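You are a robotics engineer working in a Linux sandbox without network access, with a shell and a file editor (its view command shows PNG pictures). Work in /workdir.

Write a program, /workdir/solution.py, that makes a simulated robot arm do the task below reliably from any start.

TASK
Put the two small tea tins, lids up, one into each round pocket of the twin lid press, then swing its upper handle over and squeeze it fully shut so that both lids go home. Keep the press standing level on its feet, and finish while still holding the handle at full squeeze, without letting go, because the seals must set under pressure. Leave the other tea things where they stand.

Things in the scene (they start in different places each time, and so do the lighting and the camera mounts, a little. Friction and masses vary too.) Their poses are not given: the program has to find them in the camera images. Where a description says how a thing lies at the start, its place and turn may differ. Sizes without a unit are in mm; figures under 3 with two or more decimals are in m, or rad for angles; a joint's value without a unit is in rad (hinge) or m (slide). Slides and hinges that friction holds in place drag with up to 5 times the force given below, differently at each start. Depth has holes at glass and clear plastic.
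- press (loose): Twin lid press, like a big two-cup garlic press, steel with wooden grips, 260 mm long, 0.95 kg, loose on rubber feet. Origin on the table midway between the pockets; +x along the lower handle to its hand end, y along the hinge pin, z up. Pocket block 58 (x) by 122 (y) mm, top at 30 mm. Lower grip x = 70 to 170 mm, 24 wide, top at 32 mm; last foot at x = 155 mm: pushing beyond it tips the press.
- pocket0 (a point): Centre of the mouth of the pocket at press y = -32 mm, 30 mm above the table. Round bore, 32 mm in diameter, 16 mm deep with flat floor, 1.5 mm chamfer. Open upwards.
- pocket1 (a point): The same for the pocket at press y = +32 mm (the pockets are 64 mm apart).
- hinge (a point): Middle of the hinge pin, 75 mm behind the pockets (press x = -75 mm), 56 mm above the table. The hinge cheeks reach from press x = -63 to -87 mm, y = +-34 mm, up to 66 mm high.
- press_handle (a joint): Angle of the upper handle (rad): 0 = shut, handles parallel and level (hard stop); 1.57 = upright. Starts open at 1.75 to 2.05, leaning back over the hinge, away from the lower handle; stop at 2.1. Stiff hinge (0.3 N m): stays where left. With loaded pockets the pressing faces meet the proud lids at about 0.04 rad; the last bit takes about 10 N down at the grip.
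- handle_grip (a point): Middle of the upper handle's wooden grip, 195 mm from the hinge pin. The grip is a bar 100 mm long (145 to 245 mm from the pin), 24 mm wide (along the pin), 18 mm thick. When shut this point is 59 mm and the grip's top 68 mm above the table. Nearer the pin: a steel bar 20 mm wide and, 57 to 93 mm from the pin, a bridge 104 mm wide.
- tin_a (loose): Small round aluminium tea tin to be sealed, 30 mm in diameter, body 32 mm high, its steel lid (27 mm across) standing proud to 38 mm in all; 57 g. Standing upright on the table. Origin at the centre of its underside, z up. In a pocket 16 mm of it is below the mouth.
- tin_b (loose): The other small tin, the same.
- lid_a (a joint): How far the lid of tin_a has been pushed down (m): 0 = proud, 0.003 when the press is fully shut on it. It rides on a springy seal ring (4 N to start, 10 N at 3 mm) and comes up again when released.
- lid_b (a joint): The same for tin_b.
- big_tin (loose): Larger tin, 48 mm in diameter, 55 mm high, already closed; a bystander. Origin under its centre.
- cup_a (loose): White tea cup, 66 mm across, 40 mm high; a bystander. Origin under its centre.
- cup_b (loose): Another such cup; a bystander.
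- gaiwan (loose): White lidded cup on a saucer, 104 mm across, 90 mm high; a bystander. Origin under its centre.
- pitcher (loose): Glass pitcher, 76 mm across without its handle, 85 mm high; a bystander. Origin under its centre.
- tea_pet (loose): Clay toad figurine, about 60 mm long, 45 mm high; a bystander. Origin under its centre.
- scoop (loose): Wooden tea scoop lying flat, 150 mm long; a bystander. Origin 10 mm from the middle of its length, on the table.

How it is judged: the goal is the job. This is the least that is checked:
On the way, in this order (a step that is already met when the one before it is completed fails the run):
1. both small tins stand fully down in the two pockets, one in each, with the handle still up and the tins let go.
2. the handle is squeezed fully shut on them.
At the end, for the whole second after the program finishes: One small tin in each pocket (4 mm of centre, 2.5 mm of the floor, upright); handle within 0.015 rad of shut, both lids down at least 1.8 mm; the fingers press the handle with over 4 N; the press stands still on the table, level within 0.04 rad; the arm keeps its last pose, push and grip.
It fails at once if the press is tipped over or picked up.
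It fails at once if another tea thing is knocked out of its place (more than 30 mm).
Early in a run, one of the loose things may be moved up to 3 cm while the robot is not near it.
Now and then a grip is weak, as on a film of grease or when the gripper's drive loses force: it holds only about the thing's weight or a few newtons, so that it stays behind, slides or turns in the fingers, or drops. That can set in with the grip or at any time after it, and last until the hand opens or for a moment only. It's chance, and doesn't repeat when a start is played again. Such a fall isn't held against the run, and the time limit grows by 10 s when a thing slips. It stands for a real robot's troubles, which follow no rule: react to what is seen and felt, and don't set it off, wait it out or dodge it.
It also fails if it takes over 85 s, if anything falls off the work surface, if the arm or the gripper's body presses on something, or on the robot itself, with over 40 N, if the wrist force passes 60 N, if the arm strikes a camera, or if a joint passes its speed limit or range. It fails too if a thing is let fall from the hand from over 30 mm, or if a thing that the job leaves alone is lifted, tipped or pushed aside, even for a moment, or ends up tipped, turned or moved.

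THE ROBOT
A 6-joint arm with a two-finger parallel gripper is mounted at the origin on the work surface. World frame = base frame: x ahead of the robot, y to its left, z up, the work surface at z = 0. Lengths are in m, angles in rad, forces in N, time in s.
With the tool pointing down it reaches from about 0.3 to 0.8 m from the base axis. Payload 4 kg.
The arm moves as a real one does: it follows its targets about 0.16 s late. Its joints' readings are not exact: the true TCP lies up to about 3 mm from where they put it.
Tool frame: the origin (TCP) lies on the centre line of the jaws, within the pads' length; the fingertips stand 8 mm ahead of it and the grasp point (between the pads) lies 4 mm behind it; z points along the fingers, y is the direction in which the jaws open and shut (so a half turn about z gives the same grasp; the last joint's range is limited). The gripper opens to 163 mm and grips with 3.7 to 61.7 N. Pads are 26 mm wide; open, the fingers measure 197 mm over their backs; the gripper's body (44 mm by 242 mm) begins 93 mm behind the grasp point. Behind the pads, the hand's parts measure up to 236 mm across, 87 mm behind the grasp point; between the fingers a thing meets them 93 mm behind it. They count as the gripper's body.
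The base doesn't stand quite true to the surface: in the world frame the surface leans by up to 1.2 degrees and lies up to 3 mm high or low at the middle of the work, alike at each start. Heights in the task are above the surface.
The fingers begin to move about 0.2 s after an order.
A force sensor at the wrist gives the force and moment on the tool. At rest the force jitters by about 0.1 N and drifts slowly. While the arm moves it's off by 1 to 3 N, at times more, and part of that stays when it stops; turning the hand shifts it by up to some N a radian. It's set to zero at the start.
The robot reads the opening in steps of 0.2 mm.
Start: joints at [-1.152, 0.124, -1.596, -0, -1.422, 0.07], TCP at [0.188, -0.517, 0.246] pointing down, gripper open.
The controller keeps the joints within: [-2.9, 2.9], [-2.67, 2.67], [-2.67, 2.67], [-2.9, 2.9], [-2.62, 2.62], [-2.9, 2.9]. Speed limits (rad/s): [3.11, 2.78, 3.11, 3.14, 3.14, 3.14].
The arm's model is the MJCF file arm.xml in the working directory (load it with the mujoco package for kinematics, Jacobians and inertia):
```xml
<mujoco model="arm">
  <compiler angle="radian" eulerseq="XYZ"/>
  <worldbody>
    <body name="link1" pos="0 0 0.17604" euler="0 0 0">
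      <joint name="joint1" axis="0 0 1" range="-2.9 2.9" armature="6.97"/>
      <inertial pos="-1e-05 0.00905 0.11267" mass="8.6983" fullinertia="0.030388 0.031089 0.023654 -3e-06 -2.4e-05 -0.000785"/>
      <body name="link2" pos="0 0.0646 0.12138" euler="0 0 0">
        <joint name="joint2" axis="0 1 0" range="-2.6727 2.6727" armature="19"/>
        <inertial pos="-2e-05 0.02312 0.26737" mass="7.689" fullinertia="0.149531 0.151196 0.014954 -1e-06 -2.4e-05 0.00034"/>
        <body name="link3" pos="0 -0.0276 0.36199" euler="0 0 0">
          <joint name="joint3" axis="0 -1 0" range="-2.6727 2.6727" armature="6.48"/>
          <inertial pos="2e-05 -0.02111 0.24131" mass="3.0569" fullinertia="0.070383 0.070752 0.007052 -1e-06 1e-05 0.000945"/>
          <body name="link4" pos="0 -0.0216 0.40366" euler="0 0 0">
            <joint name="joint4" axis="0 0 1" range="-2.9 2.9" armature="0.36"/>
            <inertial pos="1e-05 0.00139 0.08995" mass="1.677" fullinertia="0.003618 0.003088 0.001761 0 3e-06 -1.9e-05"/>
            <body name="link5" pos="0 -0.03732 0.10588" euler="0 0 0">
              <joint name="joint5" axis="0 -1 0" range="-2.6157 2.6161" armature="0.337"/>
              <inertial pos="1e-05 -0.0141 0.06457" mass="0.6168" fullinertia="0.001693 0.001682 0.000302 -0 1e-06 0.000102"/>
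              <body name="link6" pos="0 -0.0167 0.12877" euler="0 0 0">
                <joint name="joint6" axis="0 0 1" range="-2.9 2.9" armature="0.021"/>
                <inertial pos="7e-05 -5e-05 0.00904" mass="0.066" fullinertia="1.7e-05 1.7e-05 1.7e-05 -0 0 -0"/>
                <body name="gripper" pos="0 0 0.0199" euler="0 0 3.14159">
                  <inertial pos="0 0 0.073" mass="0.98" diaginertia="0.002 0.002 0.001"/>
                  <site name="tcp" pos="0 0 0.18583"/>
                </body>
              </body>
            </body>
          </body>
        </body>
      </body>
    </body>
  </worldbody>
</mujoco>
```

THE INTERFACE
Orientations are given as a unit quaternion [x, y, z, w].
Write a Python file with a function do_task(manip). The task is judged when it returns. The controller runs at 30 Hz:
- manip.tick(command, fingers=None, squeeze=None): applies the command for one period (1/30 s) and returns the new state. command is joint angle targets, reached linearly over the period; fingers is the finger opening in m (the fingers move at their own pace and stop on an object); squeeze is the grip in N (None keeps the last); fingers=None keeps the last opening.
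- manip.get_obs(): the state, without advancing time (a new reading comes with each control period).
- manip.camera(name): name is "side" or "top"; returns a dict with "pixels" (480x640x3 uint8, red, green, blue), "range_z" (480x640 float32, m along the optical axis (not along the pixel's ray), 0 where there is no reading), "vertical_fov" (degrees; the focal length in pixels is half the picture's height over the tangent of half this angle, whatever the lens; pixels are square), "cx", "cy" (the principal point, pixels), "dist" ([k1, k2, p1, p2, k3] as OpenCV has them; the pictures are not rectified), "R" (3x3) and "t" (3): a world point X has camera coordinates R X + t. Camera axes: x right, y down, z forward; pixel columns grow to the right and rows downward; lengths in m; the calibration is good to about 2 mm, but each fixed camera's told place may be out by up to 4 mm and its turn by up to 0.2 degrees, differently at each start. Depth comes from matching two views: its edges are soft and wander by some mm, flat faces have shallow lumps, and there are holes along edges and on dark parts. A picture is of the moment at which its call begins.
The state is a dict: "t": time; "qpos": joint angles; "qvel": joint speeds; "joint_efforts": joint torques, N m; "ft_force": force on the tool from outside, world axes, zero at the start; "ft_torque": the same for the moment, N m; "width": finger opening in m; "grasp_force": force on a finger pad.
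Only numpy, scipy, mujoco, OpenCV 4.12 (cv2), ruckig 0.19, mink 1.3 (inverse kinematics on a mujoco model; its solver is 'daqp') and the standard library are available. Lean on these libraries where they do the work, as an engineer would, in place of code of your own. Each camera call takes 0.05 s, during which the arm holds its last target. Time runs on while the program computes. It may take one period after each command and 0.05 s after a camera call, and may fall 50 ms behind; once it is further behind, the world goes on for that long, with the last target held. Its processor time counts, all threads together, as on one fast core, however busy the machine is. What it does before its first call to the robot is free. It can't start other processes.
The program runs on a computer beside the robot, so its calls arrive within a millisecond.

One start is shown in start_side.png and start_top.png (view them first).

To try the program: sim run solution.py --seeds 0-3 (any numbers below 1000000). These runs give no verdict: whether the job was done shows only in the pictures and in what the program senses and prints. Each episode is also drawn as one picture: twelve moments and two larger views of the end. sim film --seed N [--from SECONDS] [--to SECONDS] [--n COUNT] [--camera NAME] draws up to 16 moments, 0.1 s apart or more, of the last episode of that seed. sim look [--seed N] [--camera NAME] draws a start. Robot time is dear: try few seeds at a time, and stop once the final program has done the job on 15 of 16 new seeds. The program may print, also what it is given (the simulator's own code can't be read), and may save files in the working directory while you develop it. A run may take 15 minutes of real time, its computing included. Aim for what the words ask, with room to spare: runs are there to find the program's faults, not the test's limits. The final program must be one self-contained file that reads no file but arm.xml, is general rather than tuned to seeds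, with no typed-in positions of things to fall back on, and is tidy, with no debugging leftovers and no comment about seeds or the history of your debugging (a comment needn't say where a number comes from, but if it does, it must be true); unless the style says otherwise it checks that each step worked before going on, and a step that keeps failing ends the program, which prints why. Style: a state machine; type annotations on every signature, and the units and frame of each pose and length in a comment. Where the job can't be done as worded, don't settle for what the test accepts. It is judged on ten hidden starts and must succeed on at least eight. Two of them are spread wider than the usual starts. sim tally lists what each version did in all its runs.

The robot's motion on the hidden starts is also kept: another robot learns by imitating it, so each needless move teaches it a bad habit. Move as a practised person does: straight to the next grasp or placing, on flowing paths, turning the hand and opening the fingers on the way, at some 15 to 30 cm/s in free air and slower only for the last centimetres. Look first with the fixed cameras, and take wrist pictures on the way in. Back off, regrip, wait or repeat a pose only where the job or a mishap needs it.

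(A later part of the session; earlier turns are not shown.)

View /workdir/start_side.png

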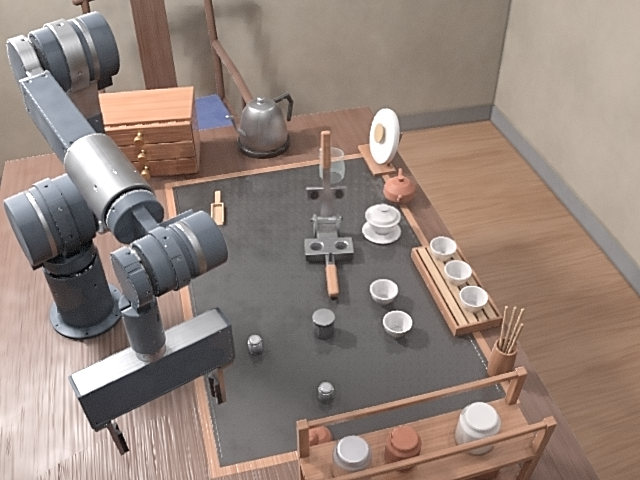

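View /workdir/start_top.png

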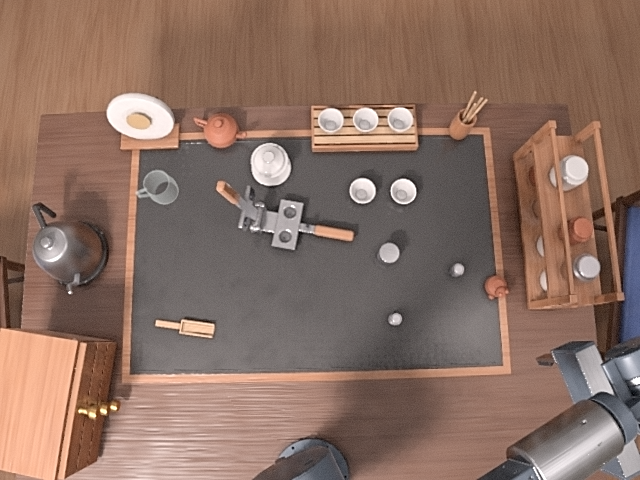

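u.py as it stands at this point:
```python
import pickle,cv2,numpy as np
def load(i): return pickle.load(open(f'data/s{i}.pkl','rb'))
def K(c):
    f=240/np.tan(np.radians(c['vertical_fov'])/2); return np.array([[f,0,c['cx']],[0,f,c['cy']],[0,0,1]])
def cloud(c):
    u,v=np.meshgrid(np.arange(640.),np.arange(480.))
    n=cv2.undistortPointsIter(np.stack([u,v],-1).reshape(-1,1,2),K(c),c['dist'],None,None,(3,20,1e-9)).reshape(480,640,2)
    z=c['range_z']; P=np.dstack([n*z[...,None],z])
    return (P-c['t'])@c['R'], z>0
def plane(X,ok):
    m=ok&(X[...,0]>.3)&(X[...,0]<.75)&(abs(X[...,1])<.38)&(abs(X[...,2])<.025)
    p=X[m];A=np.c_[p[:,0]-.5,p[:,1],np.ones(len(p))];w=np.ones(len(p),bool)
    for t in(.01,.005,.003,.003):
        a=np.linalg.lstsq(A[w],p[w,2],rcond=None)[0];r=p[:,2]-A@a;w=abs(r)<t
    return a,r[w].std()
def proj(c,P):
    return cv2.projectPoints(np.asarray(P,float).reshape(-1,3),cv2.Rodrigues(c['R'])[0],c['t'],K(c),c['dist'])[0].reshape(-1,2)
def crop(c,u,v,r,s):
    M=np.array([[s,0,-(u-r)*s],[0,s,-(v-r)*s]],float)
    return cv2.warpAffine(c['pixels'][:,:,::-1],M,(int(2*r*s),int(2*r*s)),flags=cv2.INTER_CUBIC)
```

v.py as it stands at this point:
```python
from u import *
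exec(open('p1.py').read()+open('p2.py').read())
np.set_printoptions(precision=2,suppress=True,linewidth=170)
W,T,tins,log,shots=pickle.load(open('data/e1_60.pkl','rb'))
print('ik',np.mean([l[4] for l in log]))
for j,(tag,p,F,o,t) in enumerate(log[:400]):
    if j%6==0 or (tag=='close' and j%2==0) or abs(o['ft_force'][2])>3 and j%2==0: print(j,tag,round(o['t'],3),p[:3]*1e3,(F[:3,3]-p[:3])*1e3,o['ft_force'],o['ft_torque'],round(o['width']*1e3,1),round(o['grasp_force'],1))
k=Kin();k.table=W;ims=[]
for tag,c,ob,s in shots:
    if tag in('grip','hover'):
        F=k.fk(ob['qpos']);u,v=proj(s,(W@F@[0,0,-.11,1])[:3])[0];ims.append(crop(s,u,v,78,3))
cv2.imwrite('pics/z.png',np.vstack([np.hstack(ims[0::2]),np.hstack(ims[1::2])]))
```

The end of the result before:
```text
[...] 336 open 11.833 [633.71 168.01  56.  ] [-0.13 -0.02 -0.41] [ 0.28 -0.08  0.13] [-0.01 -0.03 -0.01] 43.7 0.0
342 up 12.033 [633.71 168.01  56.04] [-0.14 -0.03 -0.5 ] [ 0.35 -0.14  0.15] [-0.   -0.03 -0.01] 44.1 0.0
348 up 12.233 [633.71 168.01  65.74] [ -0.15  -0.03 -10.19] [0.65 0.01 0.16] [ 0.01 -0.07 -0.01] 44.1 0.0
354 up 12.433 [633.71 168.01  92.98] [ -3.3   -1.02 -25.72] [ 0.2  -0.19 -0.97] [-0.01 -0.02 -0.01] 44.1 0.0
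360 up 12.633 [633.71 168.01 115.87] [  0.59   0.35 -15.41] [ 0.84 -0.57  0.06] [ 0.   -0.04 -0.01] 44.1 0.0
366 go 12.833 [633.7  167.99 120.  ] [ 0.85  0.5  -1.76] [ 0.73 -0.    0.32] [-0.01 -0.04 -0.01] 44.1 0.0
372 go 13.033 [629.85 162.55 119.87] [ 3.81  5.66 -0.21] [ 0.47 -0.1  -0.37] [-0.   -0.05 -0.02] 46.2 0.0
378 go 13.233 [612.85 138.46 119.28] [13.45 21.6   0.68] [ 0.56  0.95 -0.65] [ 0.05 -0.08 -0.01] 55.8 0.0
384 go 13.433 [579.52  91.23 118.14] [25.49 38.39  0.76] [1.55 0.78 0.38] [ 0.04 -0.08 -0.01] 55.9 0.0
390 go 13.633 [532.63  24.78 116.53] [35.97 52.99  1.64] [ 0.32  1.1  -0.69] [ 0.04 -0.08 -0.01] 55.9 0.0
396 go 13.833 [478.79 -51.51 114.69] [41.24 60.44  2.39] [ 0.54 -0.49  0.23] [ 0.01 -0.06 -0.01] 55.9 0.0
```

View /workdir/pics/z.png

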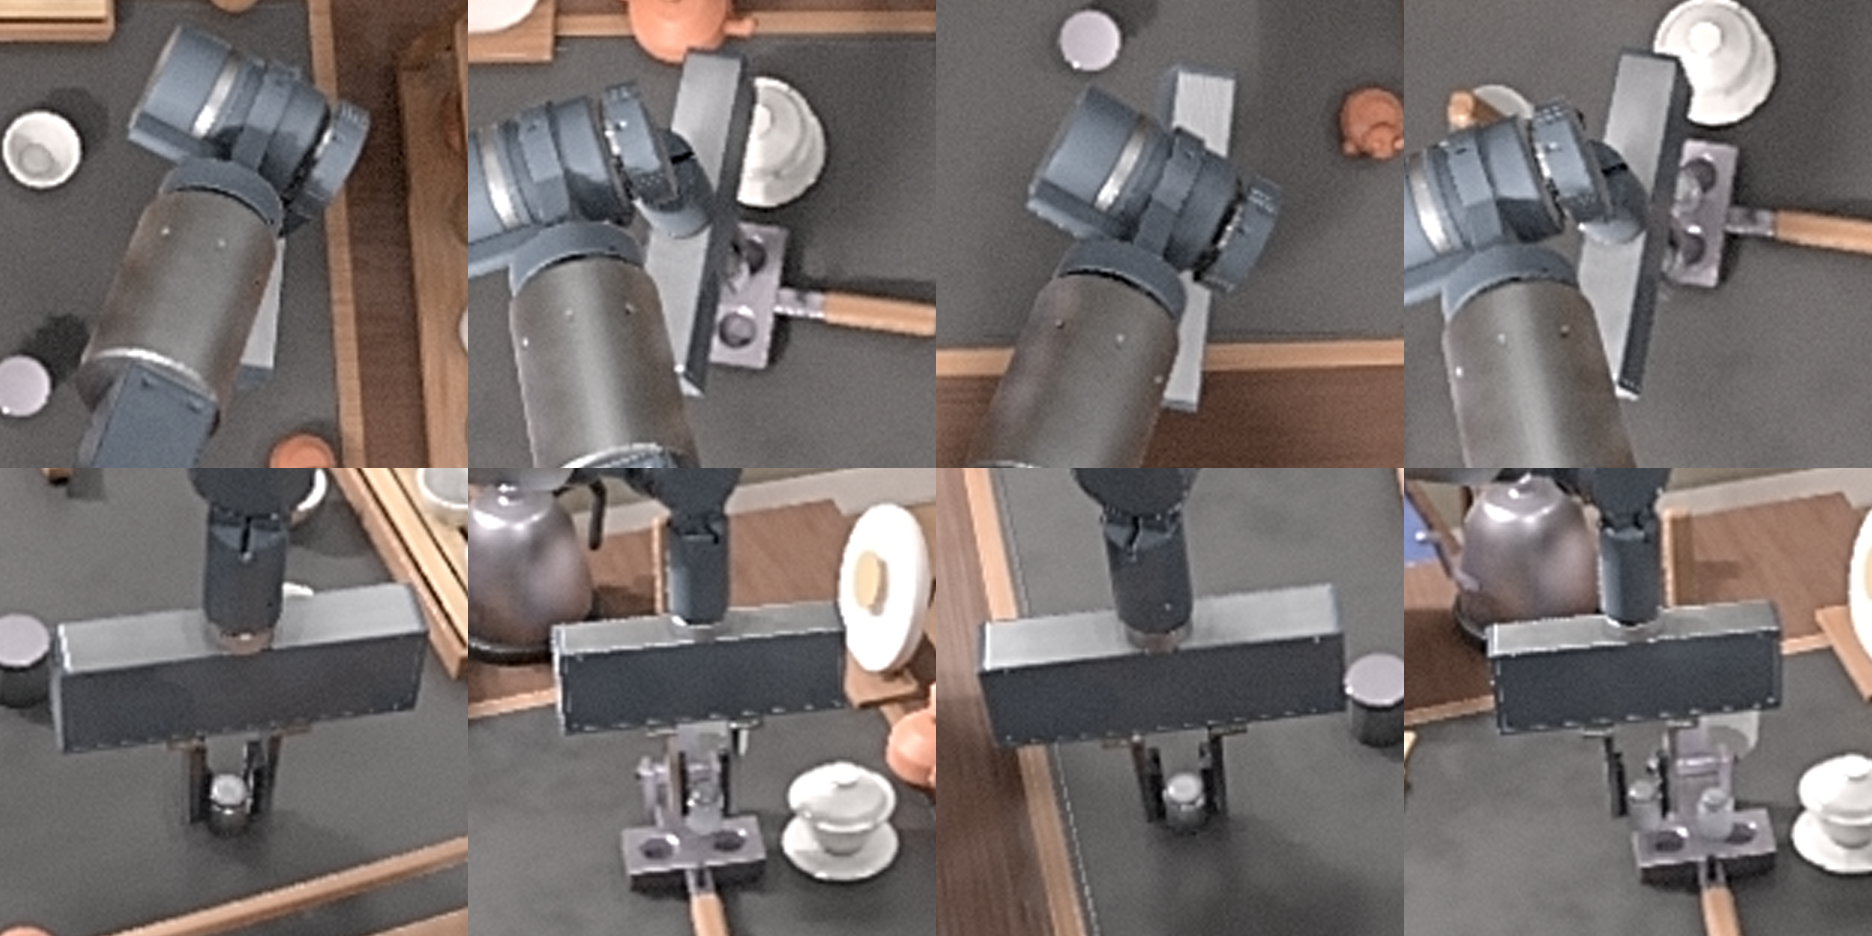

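```bash
cd /workdir; cat > v.py <<'E'
from u import *
exec(open('p1.py').read()+open('p2.py').read())
np.set_printoptions(precision=4,suppress=True,linewidth=170)
W,T,tins,log,shots=pickle.load(open('data/e1_60.pkl','rb'))
k=Kin();k.table=W;A=[];B=[]
for tag,c,ob,s in shots:
    v=View(s,W)
    if c=='top':
        r=fit_outline(v,T,BLOCK,.034,np.linspace(-.2,.2,11));print(tag,round(ob['t'],1),r[0],r[1])
    F=k.fk(ob['qpos'])
    if tag in('start','grip','hover'):
        im=v.rectify(v.rgb,F@frame([0,0,-.172]),np.array([-.05,-.15]),.0005,(200,600))[:,:,::-1].copy()
        cv2.rectangle(im,(56,58),(144,542),(0,255,0),1);A.append(im)
        if c=='side':
            G=F.copy();sg=np.sign((v.eye-F[:3,3])@F[:3,0]);G[:3,3]+=F[:3,0]*.022*sg;G[:3,:3]=F[:3,[2,1,0]]
            im=v.rectify(v.rgb,G,np.array([-.19,-.15]),.0005,(400,600))[:,:,::-1].copy()
            cv2.rectangle(im,(36,58),(186,542),(0,255,0),1);B.append(im)
cv2.imwrite('pics/z.png',np.vstack([np.hstack(A),np.hstack(B)]))
E
python v.py
```

View /workdir/pics/z.png

```text
start 0.0 [-0.      0.      0.0009  0.0008] 0.98249805
overtin 2.6 [0.0107 0.0207 0.0017 0.0008] 0.7298557
grip 4.7 [0.0107 0.0208 0.0026 0.0008] 0.72170883
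hover 8.5 [0.0102 0.0207 0.0005 0.0009] 0.544366
in 11.3 [0.011  0.0205 0.0075 0.0005] 0.56985706
overtin 15.2 [0.0108 0.0207 0.0005 0.0007] 0.74394625
grip 17.3 [0.0108 0.0207 0.002  0.0007] 0.7551966
hover 21.1 [ 0.0101  0.0208 -0.0032  0.0009] 0.5038147
in 23.9 [0.0108 0.0208 0.0039 0.0006] 0.48099887
end 27.3 [0.0108 0.0205 0.0022 0.0007] 0.6888914
```

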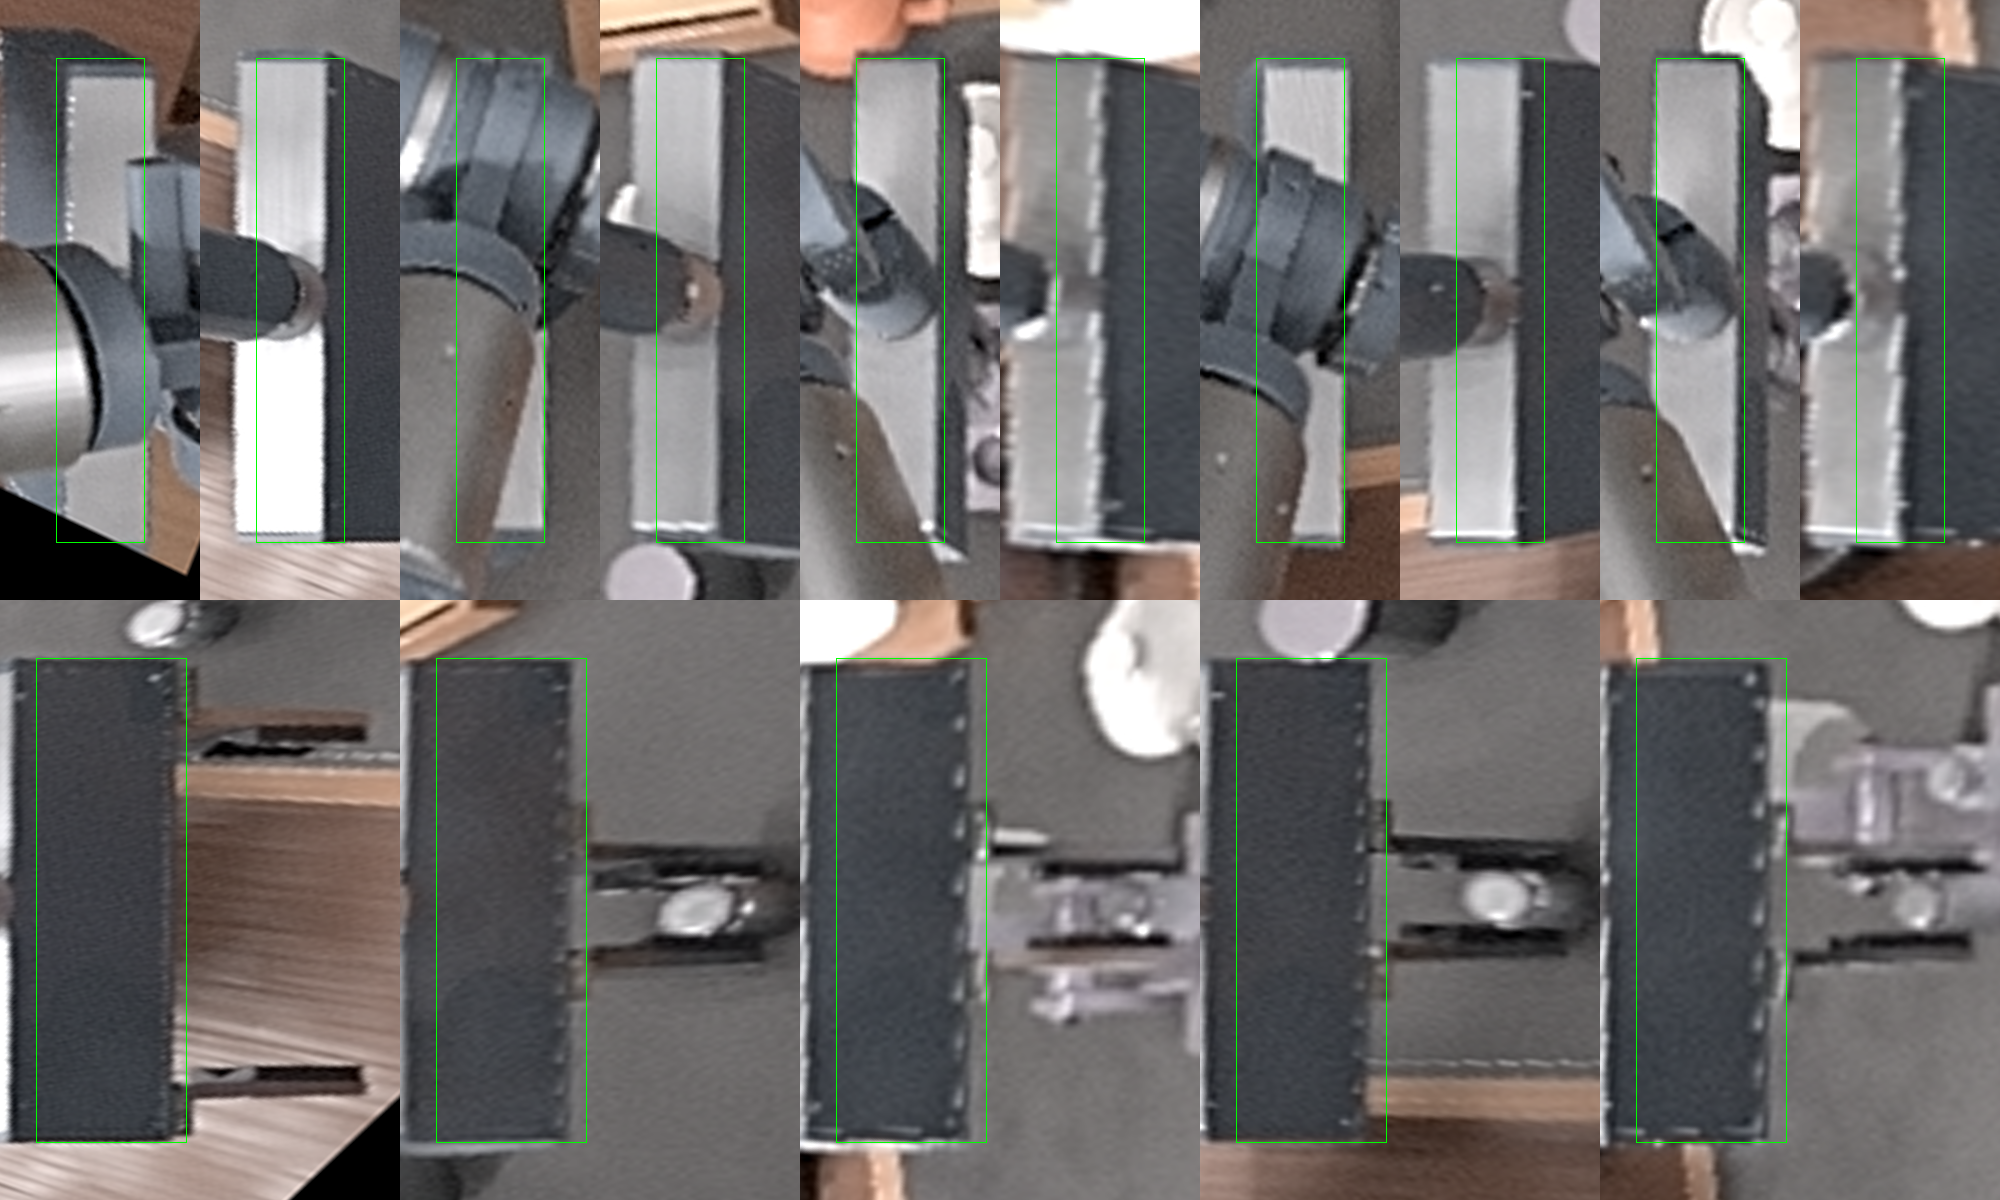

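```bash
cd /workdir; cat > v.py <<'E'
from u import *
exec(open('p1.py').read()+open('p2.py').read())
np.set_printoptions(precision=4,suppress=True,linewidth=170)
W,T,tins,log,shots=pickle.load(open('data/e1_60.pkl','rb'))
k=Kin();k.table=W;A=[];B=[]
for i in range(8):
    d=load(i);F=k.fk(d['obs']['qpos'])
    for c,L in(('top0',A),('side0',B)):
        v=View(d[c],W);L.append(v.rectify(v.rgb,F@frame([0,0,-.178]),np.array([-.058,-.15]),.0005,(232,600))[:,:,::-1])
C=[]
for tag,c,ob,s in shots:
    if tag in('grip','hover') and c=='top':
        F=k.fk(ob['qpos']);u,v=proj(s,(W@F@[0,0,-.2,1])[:3])[0];im=crop(s,u,v,116,2);v_=View(s)
        for b,p,r in [('link4',(0,0,z),.046) for z in np.arange(-.2,.06,.04)]+[('link5',(0,y,0),.048) for y in(.07,.04,0,-.02)]+[('link6',(0,0,z),.03) for z in(-.08,-.04,0,.02)]:
            X=k.cfg.data.body(b).xpos+k.cfg.data.body(b).xmat.reshape(3,3)@p;uv=proj(s,X)[0]
            cv2.circle(im,tuple(((uv-[u-116,v-116])*2).astype(int)),int(2*r*v_.K[0,0]/(s['R']@X+s['t'])[2]),(0,255,0),1)
        C.append(im)
cv2.imwrite('pics/z.png',np.vstack([np.hstack(A),np.hstack(B),np.hstack(C)]))
E
python v.py
```

View /workdir/pics/z.png

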